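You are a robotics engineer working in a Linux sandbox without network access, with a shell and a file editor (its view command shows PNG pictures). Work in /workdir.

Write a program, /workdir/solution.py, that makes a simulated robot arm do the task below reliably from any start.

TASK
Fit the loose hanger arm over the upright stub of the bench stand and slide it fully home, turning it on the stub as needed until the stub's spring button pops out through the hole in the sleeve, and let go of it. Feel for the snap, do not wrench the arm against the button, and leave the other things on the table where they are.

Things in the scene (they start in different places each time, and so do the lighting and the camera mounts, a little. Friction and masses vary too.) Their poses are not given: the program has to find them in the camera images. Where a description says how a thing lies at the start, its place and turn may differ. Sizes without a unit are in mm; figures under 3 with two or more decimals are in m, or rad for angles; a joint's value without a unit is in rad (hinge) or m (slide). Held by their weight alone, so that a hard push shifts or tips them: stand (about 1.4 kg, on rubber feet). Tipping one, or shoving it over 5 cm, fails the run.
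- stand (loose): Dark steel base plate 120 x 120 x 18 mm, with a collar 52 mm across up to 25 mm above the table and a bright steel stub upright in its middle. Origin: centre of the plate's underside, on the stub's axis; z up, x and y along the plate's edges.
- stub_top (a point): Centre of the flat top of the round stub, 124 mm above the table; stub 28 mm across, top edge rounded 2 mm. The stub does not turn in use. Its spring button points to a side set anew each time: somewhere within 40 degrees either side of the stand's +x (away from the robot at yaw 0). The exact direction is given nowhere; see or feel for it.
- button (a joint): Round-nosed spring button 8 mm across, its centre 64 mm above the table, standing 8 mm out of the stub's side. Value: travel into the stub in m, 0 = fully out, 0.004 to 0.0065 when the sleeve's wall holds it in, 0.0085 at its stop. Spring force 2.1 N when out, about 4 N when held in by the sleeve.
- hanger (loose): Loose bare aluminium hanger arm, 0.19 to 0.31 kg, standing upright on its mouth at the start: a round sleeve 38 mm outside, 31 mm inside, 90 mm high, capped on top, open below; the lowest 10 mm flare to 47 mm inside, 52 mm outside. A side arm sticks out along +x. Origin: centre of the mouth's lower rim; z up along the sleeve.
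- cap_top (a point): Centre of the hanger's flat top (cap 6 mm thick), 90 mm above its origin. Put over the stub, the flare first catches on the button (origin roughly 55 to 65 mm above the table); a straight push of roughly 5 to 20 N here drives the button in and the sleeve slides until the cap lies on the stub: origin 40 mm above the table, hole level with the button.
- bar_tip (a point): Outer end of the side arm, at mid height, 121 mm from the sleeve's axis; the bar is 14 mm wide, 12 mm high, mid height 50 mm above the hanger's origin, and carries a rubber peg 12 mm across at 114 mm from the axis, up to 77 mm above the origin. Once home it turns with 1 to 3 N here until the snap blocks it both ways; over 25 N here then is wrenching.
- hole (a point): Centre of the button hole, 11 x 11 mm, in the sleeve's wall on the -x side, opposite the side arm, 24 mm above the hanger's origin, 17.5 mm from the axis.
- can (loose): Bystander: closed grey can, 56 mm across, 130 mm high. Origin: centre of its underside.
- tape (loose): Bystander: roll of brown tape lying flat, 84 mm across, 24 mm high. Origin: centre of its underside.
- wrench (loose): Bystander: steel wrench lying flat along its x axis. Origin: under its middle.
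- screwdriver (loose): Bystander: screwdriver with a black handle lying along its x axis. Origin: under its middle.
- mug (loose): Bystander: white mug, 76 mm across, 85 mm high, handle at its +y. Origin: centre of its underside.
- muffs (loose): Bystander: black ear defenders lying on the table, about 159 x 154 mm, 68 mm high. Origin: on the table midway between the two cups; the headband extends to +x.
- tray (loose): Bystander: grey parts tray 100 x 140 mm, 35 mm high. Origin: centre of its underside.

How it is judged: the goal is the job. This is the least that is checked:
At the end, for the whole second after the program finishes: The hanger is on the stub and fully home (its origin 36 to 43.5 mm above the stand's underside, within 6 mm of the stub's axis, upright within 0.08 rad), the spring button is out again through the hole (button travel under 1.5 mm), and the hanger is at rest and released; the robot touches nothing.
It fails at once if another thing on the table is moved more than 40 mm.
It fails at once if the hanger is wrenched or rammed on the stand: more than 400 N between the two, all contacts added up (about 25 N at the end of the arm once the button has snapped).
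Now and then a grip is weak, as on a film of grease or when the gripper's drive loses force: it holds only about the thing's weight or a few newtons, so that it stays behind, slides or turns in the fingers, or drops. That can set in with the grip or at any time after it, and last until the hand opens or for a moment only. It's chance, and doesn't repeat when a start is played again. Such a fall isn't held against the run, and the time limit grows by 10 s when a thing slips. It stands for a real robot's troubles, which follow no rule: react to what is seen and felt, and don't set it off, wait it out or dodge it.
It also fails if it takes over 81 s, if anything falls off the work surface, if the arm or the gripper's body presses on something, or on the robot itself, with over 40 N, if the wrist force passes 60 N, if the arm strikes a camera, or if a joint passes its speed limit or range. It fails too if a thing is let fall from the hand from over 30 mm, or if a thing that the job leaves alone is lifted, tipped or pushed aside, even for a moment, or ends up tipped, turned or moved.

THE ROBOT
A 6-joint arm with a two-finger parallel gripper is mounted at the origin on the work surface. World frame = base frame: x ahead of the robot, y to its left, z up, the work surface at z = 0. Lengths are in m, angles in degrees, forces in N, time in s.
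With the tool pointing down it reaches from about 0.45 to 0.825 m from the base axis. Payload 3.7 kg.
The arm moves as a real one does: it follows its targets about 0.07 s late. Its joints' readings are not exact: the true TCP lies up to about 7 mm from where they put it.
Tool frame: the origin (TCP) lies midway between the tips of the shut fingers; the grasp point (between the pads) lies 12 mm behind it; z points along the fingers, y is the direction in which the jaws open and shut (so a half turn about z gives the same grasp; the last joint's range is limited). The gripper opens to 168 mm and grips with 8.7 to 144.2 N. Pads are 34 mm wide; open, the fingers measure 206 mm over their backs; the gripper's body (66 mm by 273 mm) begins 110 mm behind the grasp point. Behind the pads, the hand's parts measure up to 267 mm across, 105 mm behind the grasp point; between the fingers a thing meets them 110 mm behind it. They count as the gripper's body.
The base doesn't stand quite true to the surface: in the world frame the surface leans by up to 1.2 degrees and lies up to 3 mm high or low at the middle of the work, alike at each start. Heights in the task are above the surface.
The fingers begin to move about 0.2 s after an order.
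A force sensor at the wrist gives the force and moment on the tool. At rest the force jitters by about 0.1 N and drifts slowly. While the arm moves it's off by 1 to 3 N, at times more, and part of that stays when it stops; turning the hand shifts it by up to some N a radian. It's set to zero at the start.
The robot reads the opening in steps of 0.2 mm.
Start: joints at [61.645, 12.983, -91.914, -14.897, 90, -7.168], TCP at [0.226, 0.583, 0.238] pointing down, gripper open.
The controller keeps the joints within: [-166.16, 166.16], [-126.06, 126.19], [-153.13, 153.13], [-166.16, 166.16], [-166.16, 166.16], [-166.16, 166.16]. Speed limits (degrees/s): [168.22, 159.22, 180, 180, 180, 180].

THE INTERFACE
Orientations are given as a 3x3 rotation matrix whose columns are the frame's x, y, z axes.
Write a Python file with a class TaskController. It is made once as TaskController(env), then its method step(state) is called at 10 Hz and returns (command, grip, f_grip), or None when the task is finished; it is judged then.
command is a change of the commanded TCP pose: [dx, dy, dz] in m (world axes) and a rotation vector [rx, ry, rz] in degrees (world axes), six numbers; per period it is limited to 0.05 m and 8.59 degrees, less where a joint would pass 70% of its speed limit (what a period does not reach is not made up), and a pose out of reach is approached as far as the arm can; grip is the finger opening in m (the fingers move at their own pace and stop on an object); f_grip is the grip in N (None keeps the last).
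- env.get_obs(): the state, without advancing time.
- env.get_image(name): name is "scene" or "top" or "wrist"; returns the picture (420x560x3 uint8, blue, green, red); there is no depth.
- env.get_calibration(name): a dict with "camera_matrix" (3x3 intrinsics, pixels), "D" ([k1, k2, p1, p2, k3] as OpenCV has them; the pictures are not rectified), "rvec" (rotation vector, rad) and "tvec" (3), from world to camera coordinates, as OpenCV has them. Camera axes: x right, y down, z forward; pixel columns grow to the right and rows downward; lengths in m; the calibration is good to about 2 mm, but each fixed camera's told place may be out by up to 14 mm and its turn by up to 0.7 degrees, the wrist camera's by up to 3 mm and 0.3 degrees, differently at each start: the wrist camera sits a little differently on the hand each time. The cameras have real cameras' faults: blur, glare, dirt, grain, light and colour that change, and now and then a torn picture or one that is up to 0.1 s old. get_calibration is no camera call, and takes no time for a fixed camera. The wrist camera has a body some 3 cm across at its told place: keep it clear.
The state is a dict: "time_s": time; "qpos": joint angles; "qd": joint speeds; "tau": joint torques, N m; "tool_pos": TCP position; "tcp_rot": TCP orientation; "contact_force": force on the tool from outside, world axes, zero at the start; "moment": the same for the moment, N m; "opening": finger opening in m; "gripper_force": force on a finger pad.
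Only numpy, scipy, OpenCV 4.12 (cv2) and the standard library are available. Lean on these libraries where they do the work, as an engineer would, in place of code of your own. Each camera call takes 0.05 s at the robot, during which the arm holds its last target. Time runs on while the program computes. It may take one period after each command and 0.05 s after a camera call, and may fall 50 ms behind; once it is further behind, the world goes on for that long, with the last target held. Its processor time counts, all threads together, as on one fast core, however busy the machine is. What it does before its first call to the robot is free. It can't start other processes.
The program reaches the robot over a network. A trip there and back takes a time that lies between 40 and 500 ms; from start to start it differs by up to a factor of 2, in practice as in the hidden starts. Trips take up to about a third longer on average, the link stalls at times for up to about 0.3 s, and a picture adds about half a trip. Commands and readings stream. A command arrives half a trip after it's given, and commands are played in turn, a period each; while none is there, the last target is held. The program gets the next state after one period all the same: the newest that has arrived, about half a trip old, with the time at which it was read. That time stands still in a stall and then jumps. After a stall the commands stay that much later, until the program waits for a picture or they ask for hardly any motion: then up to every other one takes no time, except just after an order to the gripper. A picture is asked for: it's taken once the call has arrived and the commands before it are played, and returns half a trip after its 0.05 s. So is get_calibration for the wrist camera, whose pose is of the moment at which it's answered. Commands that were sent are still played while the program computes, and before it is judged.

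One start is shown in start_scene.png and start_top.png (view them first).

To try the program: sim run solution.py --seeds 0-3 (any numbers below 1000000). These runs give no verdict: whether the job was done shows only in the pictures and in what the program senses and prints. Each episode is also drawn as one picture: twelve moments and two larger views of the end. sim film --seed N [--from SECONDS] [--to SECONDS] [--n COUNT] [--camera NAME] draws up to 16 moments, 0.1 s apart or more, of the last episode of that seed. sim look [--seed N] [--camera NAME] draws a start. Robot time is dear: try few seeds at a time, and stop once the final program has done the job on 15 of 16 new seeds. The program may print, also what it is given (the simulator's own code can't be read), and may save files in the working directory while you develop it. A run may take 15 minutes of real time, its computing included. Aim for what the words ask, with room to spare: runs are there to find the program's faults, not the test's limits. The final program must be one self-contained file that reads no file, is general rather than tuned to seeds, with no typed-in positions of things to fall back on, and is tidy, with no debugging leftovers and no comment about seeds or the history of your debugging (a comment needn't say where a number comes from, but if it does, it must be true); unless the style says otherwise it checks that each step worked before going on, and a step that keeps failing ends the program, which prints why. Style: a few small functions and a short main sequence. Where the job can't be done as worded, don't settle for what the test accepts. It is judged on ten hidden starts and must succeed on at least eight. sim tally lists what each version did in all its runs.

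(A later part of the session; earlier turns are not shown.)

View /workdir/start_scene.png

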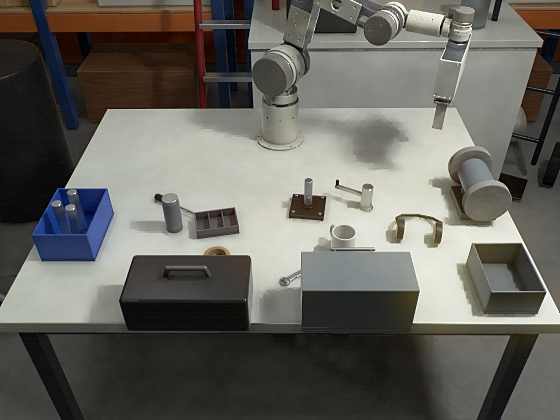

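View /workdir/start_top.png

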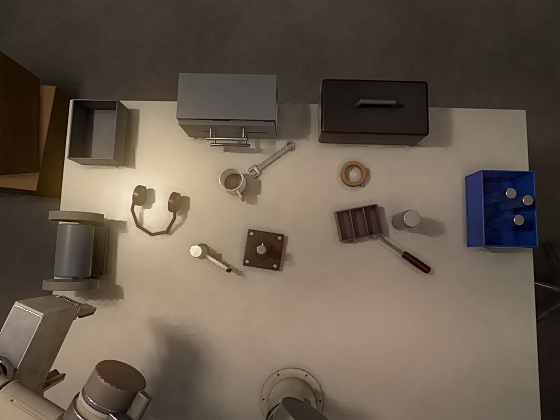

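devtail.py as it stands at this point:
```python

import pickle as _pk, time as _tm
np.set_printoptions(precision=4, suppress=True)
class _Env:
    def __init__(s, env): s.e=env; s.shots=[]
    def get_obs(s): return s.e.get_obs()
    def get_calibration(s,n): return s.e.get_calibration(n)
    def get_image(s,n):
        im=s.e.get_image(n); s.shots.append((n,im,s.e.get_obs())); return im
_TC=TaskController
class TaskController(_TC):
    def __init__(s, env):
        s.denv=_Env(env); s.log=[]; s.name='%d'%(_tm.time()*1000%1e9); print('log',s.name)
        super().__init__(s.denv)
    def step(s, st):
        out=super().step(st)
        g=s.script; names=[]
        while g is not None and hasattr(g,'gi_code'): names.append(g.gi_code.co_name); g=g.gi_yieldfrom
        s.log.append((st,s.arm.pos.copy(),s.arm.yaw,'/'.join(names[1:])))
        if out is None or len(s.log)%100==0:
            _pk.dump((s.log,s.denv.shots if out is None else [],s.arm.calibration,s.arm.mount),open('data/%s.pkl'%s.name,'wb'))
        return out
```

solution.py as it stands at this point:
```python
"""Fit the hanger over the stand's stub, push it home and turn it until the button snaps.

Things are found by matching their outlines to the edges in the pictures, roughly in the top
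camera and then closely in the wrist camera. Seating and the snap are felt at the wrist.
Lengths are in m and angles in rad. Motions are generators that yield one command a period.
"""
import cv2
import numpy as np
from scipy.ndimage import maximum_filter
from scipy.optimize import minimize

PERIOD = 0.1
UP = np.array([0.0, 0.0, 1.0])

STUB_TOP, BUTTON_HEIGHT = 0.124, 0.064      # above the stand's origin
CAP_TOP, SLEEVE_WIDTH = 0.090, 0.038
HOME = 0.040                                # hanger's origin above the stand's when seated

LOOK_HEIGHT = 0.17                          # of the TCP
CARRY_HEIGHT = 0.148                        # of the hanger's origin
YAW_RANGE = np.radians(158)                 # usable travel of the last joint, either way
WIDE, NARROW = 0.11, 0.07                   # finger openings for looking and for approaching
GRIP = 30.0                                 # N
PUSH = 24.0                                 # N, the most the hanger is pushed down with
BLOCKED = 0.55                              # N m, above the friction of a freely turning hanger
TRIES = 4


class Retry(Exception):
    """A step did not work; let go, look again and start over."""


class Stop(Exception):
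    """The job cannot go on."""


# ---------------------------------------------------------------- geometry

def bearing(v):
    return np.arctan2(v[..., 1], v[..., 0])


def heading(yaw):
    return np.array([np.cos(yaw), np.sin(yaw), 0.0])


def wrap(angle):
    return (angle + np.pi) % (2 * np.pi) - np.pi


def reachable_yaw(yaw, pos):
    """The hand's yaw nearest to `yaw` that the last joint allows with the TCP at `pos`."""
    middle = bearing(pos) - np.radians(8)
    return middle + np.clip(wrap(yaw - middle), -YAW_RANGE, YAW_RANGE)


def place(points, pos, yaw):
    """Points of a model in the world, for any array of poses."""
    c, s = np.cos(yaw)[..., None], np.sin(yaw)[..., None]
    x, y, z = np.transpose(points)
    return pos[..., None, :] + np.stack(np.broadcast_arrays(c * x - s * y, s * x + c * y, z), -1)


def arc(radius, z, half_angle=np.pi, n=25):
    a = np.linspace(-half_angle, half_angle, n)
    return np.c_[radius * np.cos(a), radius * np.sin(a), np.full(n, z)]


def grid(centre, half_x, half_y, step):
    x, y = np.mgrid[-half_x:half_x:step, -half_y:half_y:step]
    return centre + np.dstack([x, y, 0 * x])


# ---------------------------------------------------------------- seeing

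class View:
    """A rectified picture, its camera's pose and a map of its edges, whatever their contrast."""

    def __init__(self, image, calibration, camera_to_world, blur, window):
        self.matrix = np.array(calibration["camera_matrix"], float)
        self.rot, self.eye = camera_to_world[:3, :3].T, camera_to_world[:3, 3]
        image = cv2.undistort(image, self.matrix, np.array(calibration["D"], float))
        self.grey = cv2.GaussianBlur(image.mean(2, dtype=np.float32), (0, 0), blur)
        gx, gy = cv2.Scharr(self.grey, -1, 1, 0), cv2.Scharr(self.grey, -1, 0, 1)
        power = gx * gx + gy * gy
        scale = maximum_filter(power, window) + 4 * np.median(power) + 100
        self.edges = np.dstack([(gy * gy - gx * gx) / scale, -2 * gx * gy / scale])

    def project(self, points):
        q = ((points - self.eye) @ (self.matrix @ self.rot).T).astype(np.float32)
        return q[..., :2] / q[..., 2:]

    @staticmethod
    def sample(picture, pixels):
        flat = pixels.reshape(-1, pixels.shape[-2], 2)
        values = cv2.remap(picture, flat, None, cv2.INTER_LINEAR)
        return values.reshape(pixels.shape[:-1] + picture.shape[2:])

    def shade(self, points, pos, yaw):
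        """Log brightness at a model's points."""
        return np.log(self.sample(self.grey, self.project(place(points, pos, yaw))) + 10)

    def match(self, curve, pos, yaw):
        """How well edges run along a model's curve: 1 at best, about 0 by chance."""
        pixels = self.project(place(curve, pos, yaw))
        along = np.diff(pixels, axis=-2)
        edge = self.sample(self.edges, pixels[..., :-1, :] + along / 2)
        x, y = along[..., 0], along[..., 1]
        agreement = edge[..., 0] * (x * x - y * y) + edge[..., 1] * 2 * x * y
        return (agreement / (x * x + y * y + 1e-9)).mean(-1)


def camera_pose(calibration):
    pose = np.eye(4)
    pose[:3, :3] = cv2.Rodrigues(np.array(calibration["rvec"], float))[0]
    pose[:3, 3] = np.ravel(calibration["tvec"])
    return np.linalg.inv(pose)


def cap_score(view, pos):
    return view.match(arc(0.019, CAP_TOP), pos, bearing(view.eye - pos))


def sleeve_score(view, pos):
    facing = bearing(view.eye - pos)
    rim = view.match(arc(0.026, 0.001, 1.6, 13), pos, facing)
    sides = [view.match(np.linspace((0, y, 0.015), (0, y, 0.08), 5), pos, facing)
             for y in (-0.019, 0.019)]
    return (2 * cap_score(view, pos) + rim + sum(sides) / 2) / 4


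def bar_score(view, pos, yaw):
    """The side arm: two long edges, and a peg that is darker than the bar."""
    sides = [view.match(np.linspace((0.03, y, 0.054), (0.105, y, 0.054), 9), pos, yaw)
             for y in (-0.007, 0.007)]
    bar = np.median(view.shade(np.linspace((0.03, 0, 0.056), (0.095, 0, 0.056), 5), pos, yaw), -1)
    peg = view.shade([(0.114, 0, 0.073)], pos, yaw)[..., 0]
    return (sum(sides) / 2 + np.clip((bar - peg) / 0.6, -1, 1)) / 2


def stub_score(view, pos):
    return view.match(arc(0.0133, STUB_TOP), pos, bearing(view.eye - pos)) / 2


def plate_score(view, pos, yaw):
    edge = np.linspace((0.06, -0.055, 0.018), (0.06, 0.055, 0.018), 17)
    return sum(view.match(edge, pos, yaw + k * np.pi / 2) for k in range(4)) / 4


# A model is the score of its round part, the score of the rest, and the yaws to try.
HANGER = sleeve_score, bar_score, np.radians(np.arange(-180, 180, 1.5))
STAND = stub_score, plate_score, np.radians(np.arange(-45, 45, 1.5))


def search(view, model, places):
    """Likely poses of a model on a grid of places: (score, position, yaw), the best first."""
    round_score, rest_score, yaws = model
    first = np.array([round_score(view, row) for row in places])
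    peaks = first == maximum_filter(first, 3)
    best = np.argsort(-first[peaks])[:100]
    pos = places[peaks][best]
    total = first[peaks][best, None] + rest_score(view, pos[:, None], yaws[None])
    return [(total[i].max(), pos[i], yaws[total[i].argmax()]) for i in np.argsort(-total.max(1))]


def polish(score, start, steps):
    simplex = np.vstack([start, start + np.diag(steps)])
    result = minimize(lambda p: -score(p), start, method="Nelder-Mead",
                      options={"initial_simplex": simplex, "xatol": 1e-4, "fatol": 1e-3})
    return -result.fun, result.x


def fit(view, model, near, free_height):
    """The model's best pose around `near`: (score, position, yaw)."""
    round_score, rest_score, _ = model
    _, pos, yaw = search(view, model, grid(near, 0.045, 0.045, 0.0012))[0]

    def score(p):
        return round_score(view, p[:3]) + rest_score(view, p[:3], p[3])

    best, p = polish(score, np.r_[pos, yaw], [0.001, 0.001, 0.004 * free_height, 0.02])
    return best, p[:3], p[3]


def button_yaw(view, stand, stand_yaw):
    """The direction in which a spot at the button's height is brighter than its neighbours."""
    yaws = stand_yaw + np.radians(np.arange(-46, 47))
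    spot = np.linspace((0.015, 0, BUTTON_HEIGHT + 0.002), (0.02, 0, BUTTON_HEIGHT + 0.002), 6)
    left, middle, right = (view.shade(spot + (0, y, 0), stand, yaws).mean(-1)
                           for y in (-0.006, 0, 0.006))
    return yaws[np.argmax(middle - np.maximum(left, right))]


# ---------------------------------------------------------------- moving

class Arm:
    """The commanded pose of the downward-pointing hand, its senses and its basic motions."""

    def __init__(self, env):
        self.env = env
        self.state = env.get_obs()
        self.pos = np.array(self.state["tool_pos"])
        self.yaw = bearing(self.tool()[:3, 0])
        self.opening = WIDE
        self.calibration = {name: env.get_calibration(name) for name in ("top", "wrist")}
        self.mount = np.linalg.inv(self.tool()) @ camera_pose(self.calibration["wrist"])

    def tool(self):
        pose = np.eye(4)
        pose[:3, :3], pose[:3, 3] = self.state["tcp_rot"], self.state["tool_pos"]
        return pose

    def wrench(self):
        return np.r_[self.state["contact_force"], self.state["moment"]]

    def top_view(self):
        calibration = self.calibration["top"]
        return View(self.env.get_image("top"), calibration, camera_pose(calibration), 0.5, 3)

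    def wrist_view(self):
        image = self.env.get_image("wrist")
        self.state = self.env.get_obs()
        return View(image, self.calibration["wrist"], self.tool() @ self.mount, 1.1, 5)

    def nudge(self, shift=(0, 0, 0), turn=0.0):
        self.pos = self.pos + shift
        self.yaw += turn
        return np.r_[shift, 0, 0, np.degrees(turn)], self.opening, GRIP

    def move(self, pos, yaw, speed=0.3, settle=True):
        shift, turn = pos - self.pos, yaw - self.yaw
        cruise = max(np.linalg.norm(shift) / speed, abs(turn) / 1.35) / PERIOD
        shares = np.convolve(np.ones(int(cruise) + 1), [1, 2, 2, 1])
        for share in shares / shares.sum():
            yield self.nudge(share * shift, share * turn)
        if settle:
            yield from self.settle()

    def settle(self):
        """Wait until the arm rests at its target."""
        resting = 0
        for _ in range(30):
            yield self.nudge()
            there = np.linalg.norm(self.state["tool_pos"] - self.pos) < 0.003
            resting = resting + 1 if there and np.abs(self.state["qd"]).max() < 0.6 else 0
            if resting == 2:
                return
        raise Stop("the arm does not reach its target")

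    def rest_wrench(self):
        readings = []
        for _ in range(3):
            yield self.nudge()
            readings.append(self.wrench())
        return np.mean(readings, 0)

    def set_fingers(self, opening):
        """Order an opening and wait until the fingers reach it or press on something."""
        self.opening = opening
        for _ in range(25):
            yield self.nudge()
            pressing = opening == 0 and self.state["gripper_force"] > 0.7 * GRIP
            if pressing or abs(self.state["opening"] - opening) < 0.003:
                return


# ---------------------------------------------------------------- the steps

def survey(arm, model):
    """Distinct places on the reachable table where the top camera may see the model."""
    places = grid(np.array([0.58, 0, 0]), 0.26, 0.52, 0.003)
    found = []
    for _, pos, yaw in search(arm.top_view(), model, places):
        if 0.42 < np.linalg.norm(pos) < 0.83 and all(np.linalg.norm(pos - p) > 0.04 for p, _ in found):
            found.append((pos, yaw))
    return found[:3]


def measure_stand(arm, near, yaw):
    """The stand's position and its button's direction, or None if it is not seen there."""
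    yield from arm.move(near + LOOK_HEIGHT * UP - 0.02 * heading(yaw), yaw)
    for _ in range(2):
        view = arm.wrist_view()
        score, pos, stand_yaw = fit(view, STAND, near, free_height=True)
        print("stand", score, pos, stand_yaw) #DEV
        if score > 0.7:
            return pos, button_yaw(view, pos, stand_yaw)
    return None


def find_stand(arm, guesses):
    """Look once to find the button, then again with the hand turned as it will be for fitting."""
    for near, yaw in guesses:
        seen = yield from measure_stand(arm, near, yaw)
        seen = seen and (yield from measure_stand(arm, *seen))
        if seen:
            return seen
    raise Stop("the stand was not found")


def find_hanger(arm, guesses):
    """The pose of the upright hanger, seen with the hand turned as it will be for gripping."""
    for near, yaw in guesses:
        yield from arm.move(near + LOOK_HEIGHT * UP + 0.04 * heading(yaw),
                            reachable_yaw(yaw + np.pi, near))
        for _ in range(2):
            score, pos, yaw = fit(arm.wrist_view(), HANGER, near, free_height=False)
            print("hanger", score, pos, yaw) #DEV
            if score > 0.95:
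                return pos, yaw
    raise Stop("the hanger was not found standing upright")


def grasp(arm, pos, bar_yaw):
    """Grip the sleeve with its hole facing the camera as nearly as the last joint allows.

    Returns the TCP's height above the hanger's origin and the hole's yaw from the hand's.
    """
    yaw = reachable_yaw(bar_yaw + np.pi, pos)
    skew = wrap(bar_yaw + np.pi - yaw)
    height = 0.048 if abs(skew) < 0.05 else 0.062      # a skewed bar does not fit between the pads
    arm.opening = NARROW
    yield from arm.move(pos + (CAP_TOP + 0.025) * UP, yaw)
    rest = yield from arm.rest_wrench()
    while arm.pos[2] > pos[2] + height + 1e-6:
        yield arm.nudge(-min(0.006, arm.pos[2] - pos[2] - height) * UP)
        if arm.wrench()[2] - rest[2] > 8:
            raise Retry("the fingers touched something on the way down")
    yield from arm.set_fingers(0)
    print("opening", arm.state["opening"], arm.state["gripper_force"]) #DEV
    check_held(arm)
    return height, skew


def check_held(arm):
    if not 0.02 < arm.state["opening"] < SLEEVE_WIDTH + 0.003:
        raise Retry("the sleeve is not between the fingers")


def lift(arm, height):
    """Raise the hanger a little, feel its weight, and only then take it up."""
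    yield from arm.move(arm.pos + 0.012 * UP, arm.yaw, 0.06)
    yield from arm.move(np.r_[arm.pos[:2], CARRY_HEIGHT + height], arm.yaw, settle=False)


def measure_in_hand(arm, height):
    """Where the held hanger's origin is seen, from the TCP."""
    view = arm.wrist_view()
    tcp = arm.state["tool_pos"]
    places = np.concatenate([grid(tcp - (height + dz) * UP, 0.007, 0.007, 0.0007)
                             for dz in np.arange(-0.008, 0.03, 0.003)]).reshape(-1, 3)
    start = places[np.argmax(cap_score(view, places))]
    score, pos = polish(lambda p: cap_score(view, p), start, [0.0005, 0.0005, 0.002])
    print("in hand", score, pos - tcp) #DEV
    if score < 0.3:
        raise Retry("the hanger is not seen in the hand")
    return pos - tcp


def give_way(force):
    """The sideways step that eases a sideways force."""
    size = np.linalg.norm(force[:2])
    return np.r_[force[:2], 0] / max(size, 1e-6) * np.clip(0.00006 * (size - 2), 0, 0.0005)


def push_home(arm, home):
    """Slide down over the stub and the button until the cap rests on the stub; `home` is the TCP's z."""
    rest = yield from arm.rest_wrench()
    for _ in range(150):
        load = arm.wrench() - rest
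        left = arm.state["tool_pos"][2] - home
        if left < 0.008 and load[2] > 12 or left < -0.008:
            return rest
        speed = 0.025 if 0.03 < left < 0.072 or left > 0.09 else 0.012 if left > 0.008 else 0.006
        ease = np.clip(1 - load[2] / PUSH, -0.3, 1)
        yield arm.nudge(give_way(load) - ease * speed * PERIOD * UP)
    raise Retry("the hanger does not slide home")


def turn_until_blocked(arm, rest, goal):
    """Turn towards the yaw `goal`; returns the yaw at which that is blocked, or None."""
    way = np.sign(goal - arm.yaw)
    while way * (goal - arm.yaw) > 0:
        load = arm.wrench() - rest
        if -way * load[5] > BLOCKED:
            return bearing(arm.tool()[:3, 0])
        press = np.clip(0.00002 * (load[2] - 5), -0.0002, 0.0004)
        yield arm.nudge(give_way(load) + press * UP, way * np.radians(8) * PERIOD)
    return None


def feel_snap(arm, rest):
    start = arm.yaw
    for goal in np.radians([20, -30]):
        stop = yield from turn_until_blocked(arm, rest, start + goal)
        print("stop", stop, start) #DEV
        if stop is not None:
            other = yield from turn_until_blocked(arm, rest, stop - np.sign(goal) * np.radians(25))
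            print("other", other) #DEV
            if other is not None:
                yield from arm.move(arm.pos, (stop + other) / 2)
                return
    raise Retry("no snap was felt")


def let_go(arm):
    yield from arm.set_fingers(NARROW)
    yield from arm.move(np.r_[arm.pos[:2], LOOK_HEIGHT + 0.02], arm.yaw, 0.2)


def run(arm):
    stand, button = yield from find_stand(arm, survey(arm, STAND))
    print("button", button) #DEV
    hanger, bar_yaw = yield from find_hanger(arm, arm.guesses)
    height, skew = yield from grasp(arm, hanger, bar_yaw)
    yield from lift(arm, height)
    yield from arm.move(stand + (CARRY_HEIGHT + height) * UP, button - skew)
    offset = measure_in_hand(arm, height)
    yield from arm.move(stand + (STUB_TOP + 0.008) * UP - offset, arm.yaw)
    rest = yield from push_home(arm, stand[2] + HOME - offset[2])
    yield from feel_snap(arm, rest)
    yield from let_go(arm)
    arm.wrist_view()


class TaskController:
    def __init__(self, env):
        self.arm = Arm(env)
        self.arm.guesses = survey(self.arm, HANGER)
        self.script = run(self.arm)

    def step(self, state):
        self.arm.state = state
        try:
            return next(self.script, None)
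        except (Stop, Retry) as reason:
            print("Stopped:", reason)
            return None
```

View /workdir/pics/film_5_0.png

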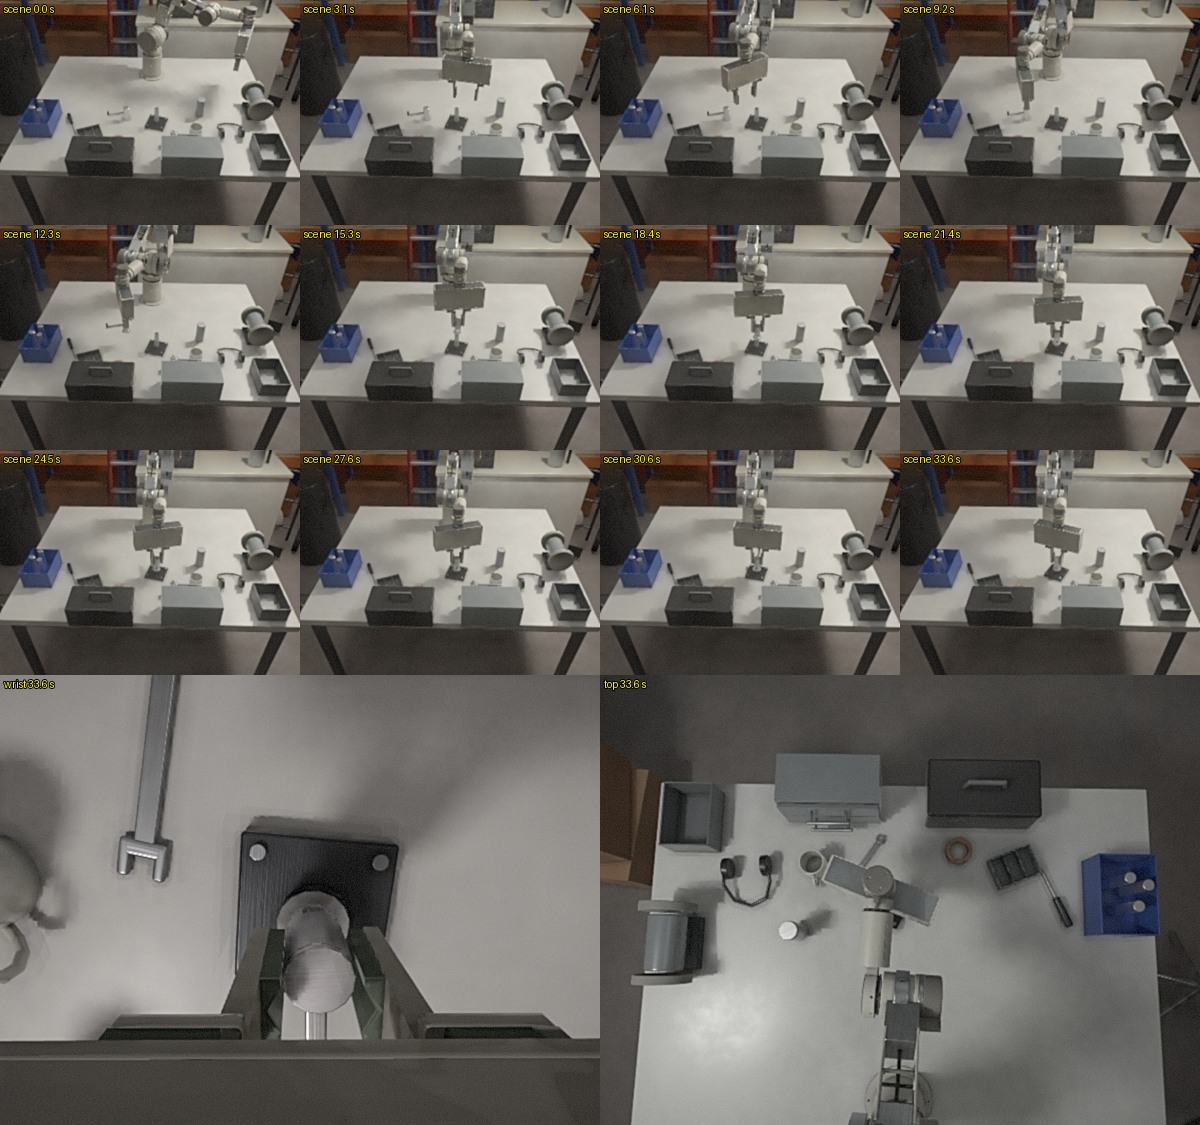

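```bash
cd /workdir; cat > t4.py <<'E'
import pickle,sys
from solution import *
np.set_printoptions(precision=1,suppress=True)
log,shots,cal,mount=pickle.load(open('data/215122809.pkl','rb'))
n,im,st=shots[-1]
T=np.eye(4);T[:3,:3]=st['tcp_rot'];T[:3,3]=st['tool_pos']
v=View(im,cal['wrist'],T@mount,1.1,5); tcp=T[:3,3]
u=cv2.undistort(im,v.matrix,cal['wrist']['D']); big=cv2.resize(u,None,fx=4,fy=4,interpolation=cv2.INTER_CUBIC); raw=big.copy()
for h in (.044,.047,.05,.053,.056):
    P=grid(tcp-h*UP,.008,.008,.0003).reshape(-1,3); s=cap_score(v,P); p=P[s.argmax()]; print(h,(p-tcp)*1000,'%.2f'%s.max())
    s=sleeve_score(v,P); print('   ',(P[s.argmax()]-tcp)*1000,'%.2f'%s.max())
    if h==.05:
        for c in (arc(.019,.09),arc(.026,0)): cv2.polylines(big,[((v.project(place(c,p,np.array(0.)))+.5)*4).astype(np.int32)],0,(0,0,255))
cv2.imwrite('t.png',np.hstack([raw[500:1450,800:1600],big[500:1450,800:1600]]))
E
python3 t4.py
```

View /workdir/t.png

```text
0.044 [  4.6  -2.6 -44. ] 0.25
    [  1.   -1.1 -44. ] 0.30
0.047 [  0.7  -0.8 -47. ] 0.26
    [  1.   -1.1 -47. ] 0.34
0.05 [ -1.7  -1.4 -50. ] 0.32
    [  0.1  -1.4 -50. ] 0.33
0.053 [ -2.6  -2.3 -53. ] 0.39
    [ -2.6  -2.9 -53. ] 0.30
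0.056 [ -4.1  -2.9 -56. ] 0.47
    [ -4.1  -3.2 -56. ] 0.32
```

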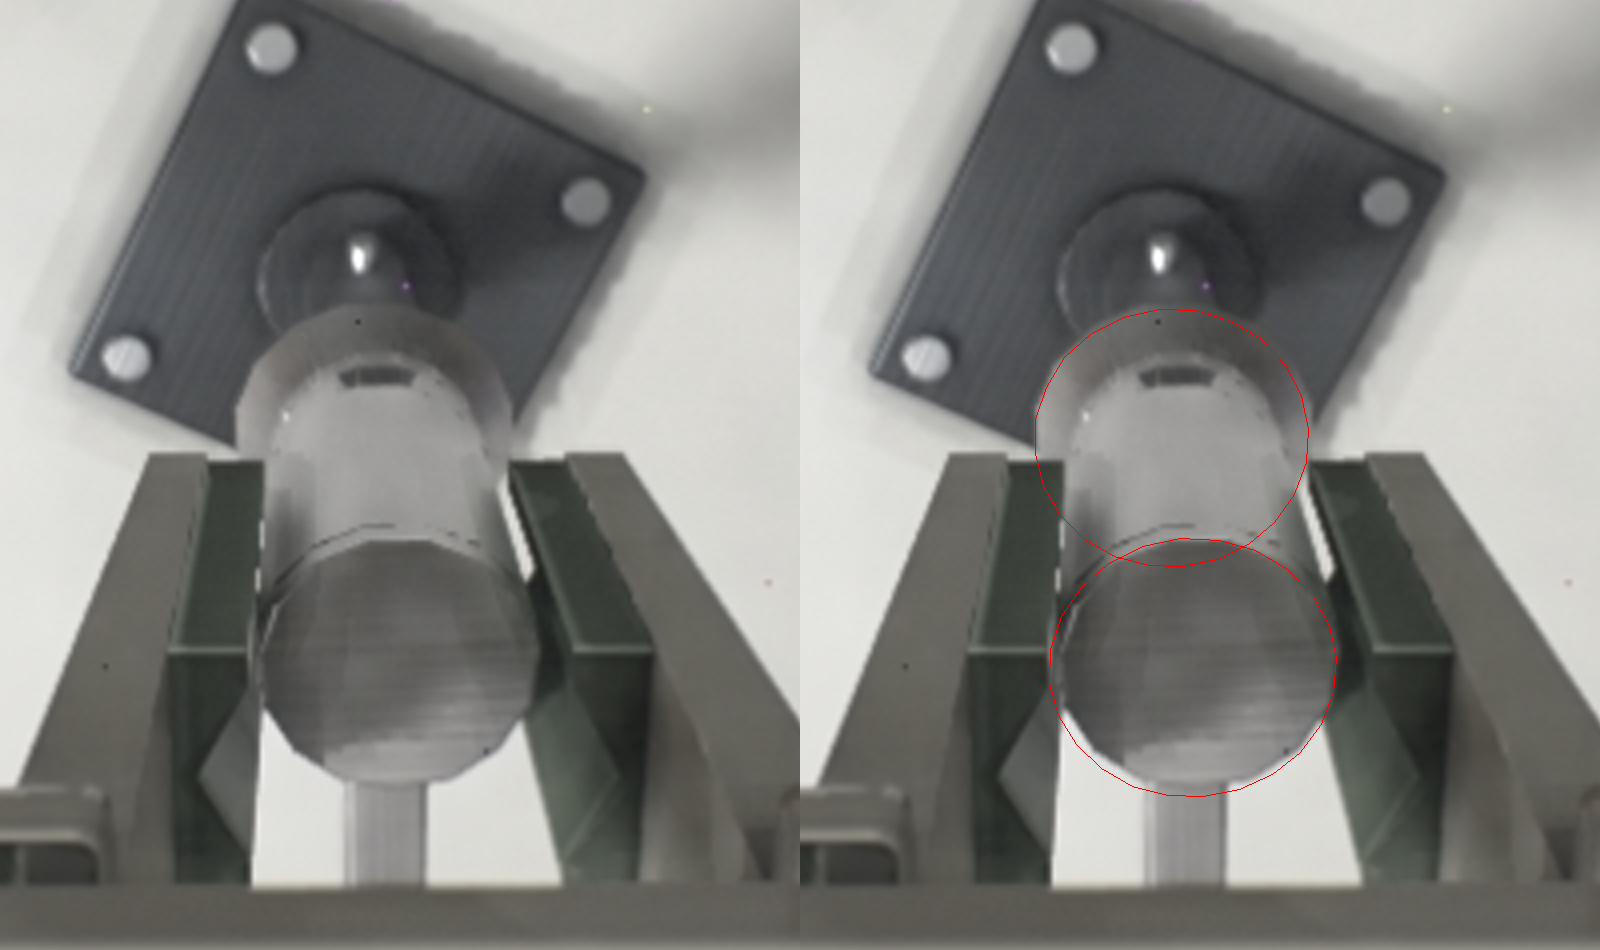

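```bash
cd /workdir; python3 - <<'E'
s=open('solution.py').read()
s=s.replace('''def cap_score(view, pos):
    return view.match(arc(0.019, CAP_TOP), pos, bearing(view.eye - pos))


''','')
s=s.replace('''    rim = view.match(arc(0.026, 0.001, 1.6, 13), pos, facing)
''','''    cap = view.match(arc(0.0184, CAP_TOP), pos, facing)
    rim = view.match(arc(0.0257, 0.001, 1.6, 13), pos, facing)
''').replace('2 * cap_score(view, pos) +','2 * cap +').replace('cap_score','sleeve_score')
s=s.replace('BLOCKED = 0.55','BLOCKED = 0.40').replace('load[2] - 5)','load[2] - 10)')
open('solution.py','w').write(s)
e=s.replace('button - skew)','button - skew - 0.6)').replace('[20, -30]','[60, -30]').replace('np.radians(25))','np.radians(45))').replace('np.radians(8) * PERIOD','np.radians(12) * PERIOD')
open('exp.py','w').write(e+open('devtail.py').read())
E
sim run exp.py --seeds 1-3
cat > pl.py <<'E'
import pickle,sys,numpy as np,cv2
rows=[]
for name in sys.argv[1:]:
    log=pickle.load(open('data/%s.pkl'%name,'rb'))[0]
    t=np.array([l[0]['time_s'] for l in log]); W=1800;H=420
    im=np.full((H,W,3),255,np.uint8); t0=next((l[0]['time_s'] for l in log if 'grasp' in l[3]),0); X=lambda t:(t-t0)/(log[-1][0]['time_s']-t0)*W
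    for k in range(-4,5): cv2.line(im,(0,H//2+k*50),(W,H//2+k*50),(220,)*3 if k else (120,)*3)
    for s in range(int(t0),int(t[-1])+1,2): cv2.putText(im,str(s),(int(X(s)),H-3),0,.4,(0,0,0))
    def cur(f,sc,c): cv2.polylines(im,[np.c_[X(t),H/2-50*np.array([f(l[0]) for l in log])/sc].astype(np.int32)],0,c,1,16)
    cur(lambda s:s['contact_force'][2],5,(255,0,0)); cur(lambda s:s['contact_force'][0],5,(0,160,0)); cur(lambda s:s['contact_force'][1],5,(200,200,0))
    cur(lambda s:s['moment'][2],.1,(0,0,255)); cur(lambda s:s['tool_pos'][2],.05,(0,0,0)); cur(lambda s:np.degrees(np.arctan2(s['tcp_rot'][1,0],s['tcp_rot'][0,0])),20,(255,0,255)); cur(lambda s:-s['gripper_force'],10,(0,140,255))
    last=None;k=0
    for l in log:
        n=l[3].split('/')[0]
        if n!=last and l[0]['time_s']>=t0: k+=1; cv2.putText(im,n,(int(X(l[0]['time_s'])),12+12*(k%2)),0,.45,(0,0,0)); cv2.line(im,(int(X(l[0]['time_s'])),0),(int(X(l[0]['time_s'])),H),(200,)*3)
        last=n
    cv2.putText(im,name+' per div: Fz blue/Fx green/Fy cyan 5N, Mz red .1Nm, z black 50mm, yaw magenta 20deg',(5,H-20),0,.45,(0,0,0)); rows.append(im)
cv2.imwrite('t.png',np.vstack(rows))
E
python3 pl.py $(ls -tr data | tail -3 | sed 's/.pkl//')
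```

View /workdir/t.png

```text
seed 1: ran (34.16 s, 0.67 s of it while the program computed)
  peaks (forces smoothed over 0.04 s; joint_speed as a share of its limit): {'wrist_N': 30.09, 'joint_speed': 0.47}
  printed:
    log 215243854
    stand 1.1581279039382935 [ 0.5743 -0.0064 -0.0002] -0.13589908452068972
    stand 1.1035666465759277 [ 0.5738 -0.0077  0.0012] -0.14102564536412754
    button 0.36511983771422807
    hanger 1.1414629220962524 [0.4293 0.3242 0.    ] 2.209465198555489
    opening 0.037787999999999995 29.99781924751005
    in hand 0.46679654717445374 [ 0.      0.0008 -0.0422]
    stop 0.5721722488821999 -0.23488016228577174
    other -0.037271992280291766
seed 2: ran (35.03 s, 0.57 s of it while the program computed)
  peaks (forces smoothed over 0.04 s; joint_speed as a share of its limit): {'wrist_N': 53.83, 'joint_speed': 0.51}
  printed:
    log 215244002
    stand 1.207532286643982 [ 0.5124 -0.0211 -0.0022] 0.0011618600987267822
    stand 1.1957212686538696 [ 0.5125 -0.0217 -0.0021] 0.003030011169139319
    button 0.29973598400817536
    hanger 1.2177541255950928 [0.4768 0.1685 0.    ] 0.8309802204268224
    opening 0.037787999999999995 29.9915189393505
    in hand 0.4758349359035492 [ 0.0006 -0.0019 -0.0448]
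    stop 0.5740428051485257 -0.300264015991825
    other -0.024356915517065484
seed 3: ran (32.85 s, 0.4 s of it while the program computed)
  peaks (forces smoothed over 0.04 s; joint_speed as a share of its limit): {'wrist_N': 21.74, 'joint_speed': 0.47}
  printed:
    log 215243878
    stand 1.1391937732696533 [ 0.6554 -0.1346 -0.0032] 0.05667132116722452
    stand 1.0599679946899414 [ 0.6556 -0.1344 -0.0016] 0.05053273674802193
    button -0.40325286877050376
    hanger 1.384509801864624 [ 0.6168 -0.274   0.    ] 3.1155863659777907
    opening 0.037787999999999995 30.031775585375726
    in hand 0.4215472340583801 [-0.0006 -0.0009 -0.0503]
    stop -0.178404836705906 -1.0032528687705038
    other -0.7811938592633975
seed 1 drawn, picture: /workdir/pics/film_8_1.png
seed 2 drawn, picture: /workdir/pics/film_8_2.png
seed 3 drawn, picture: /workdir/pics/film_8_3.png
3 run
```

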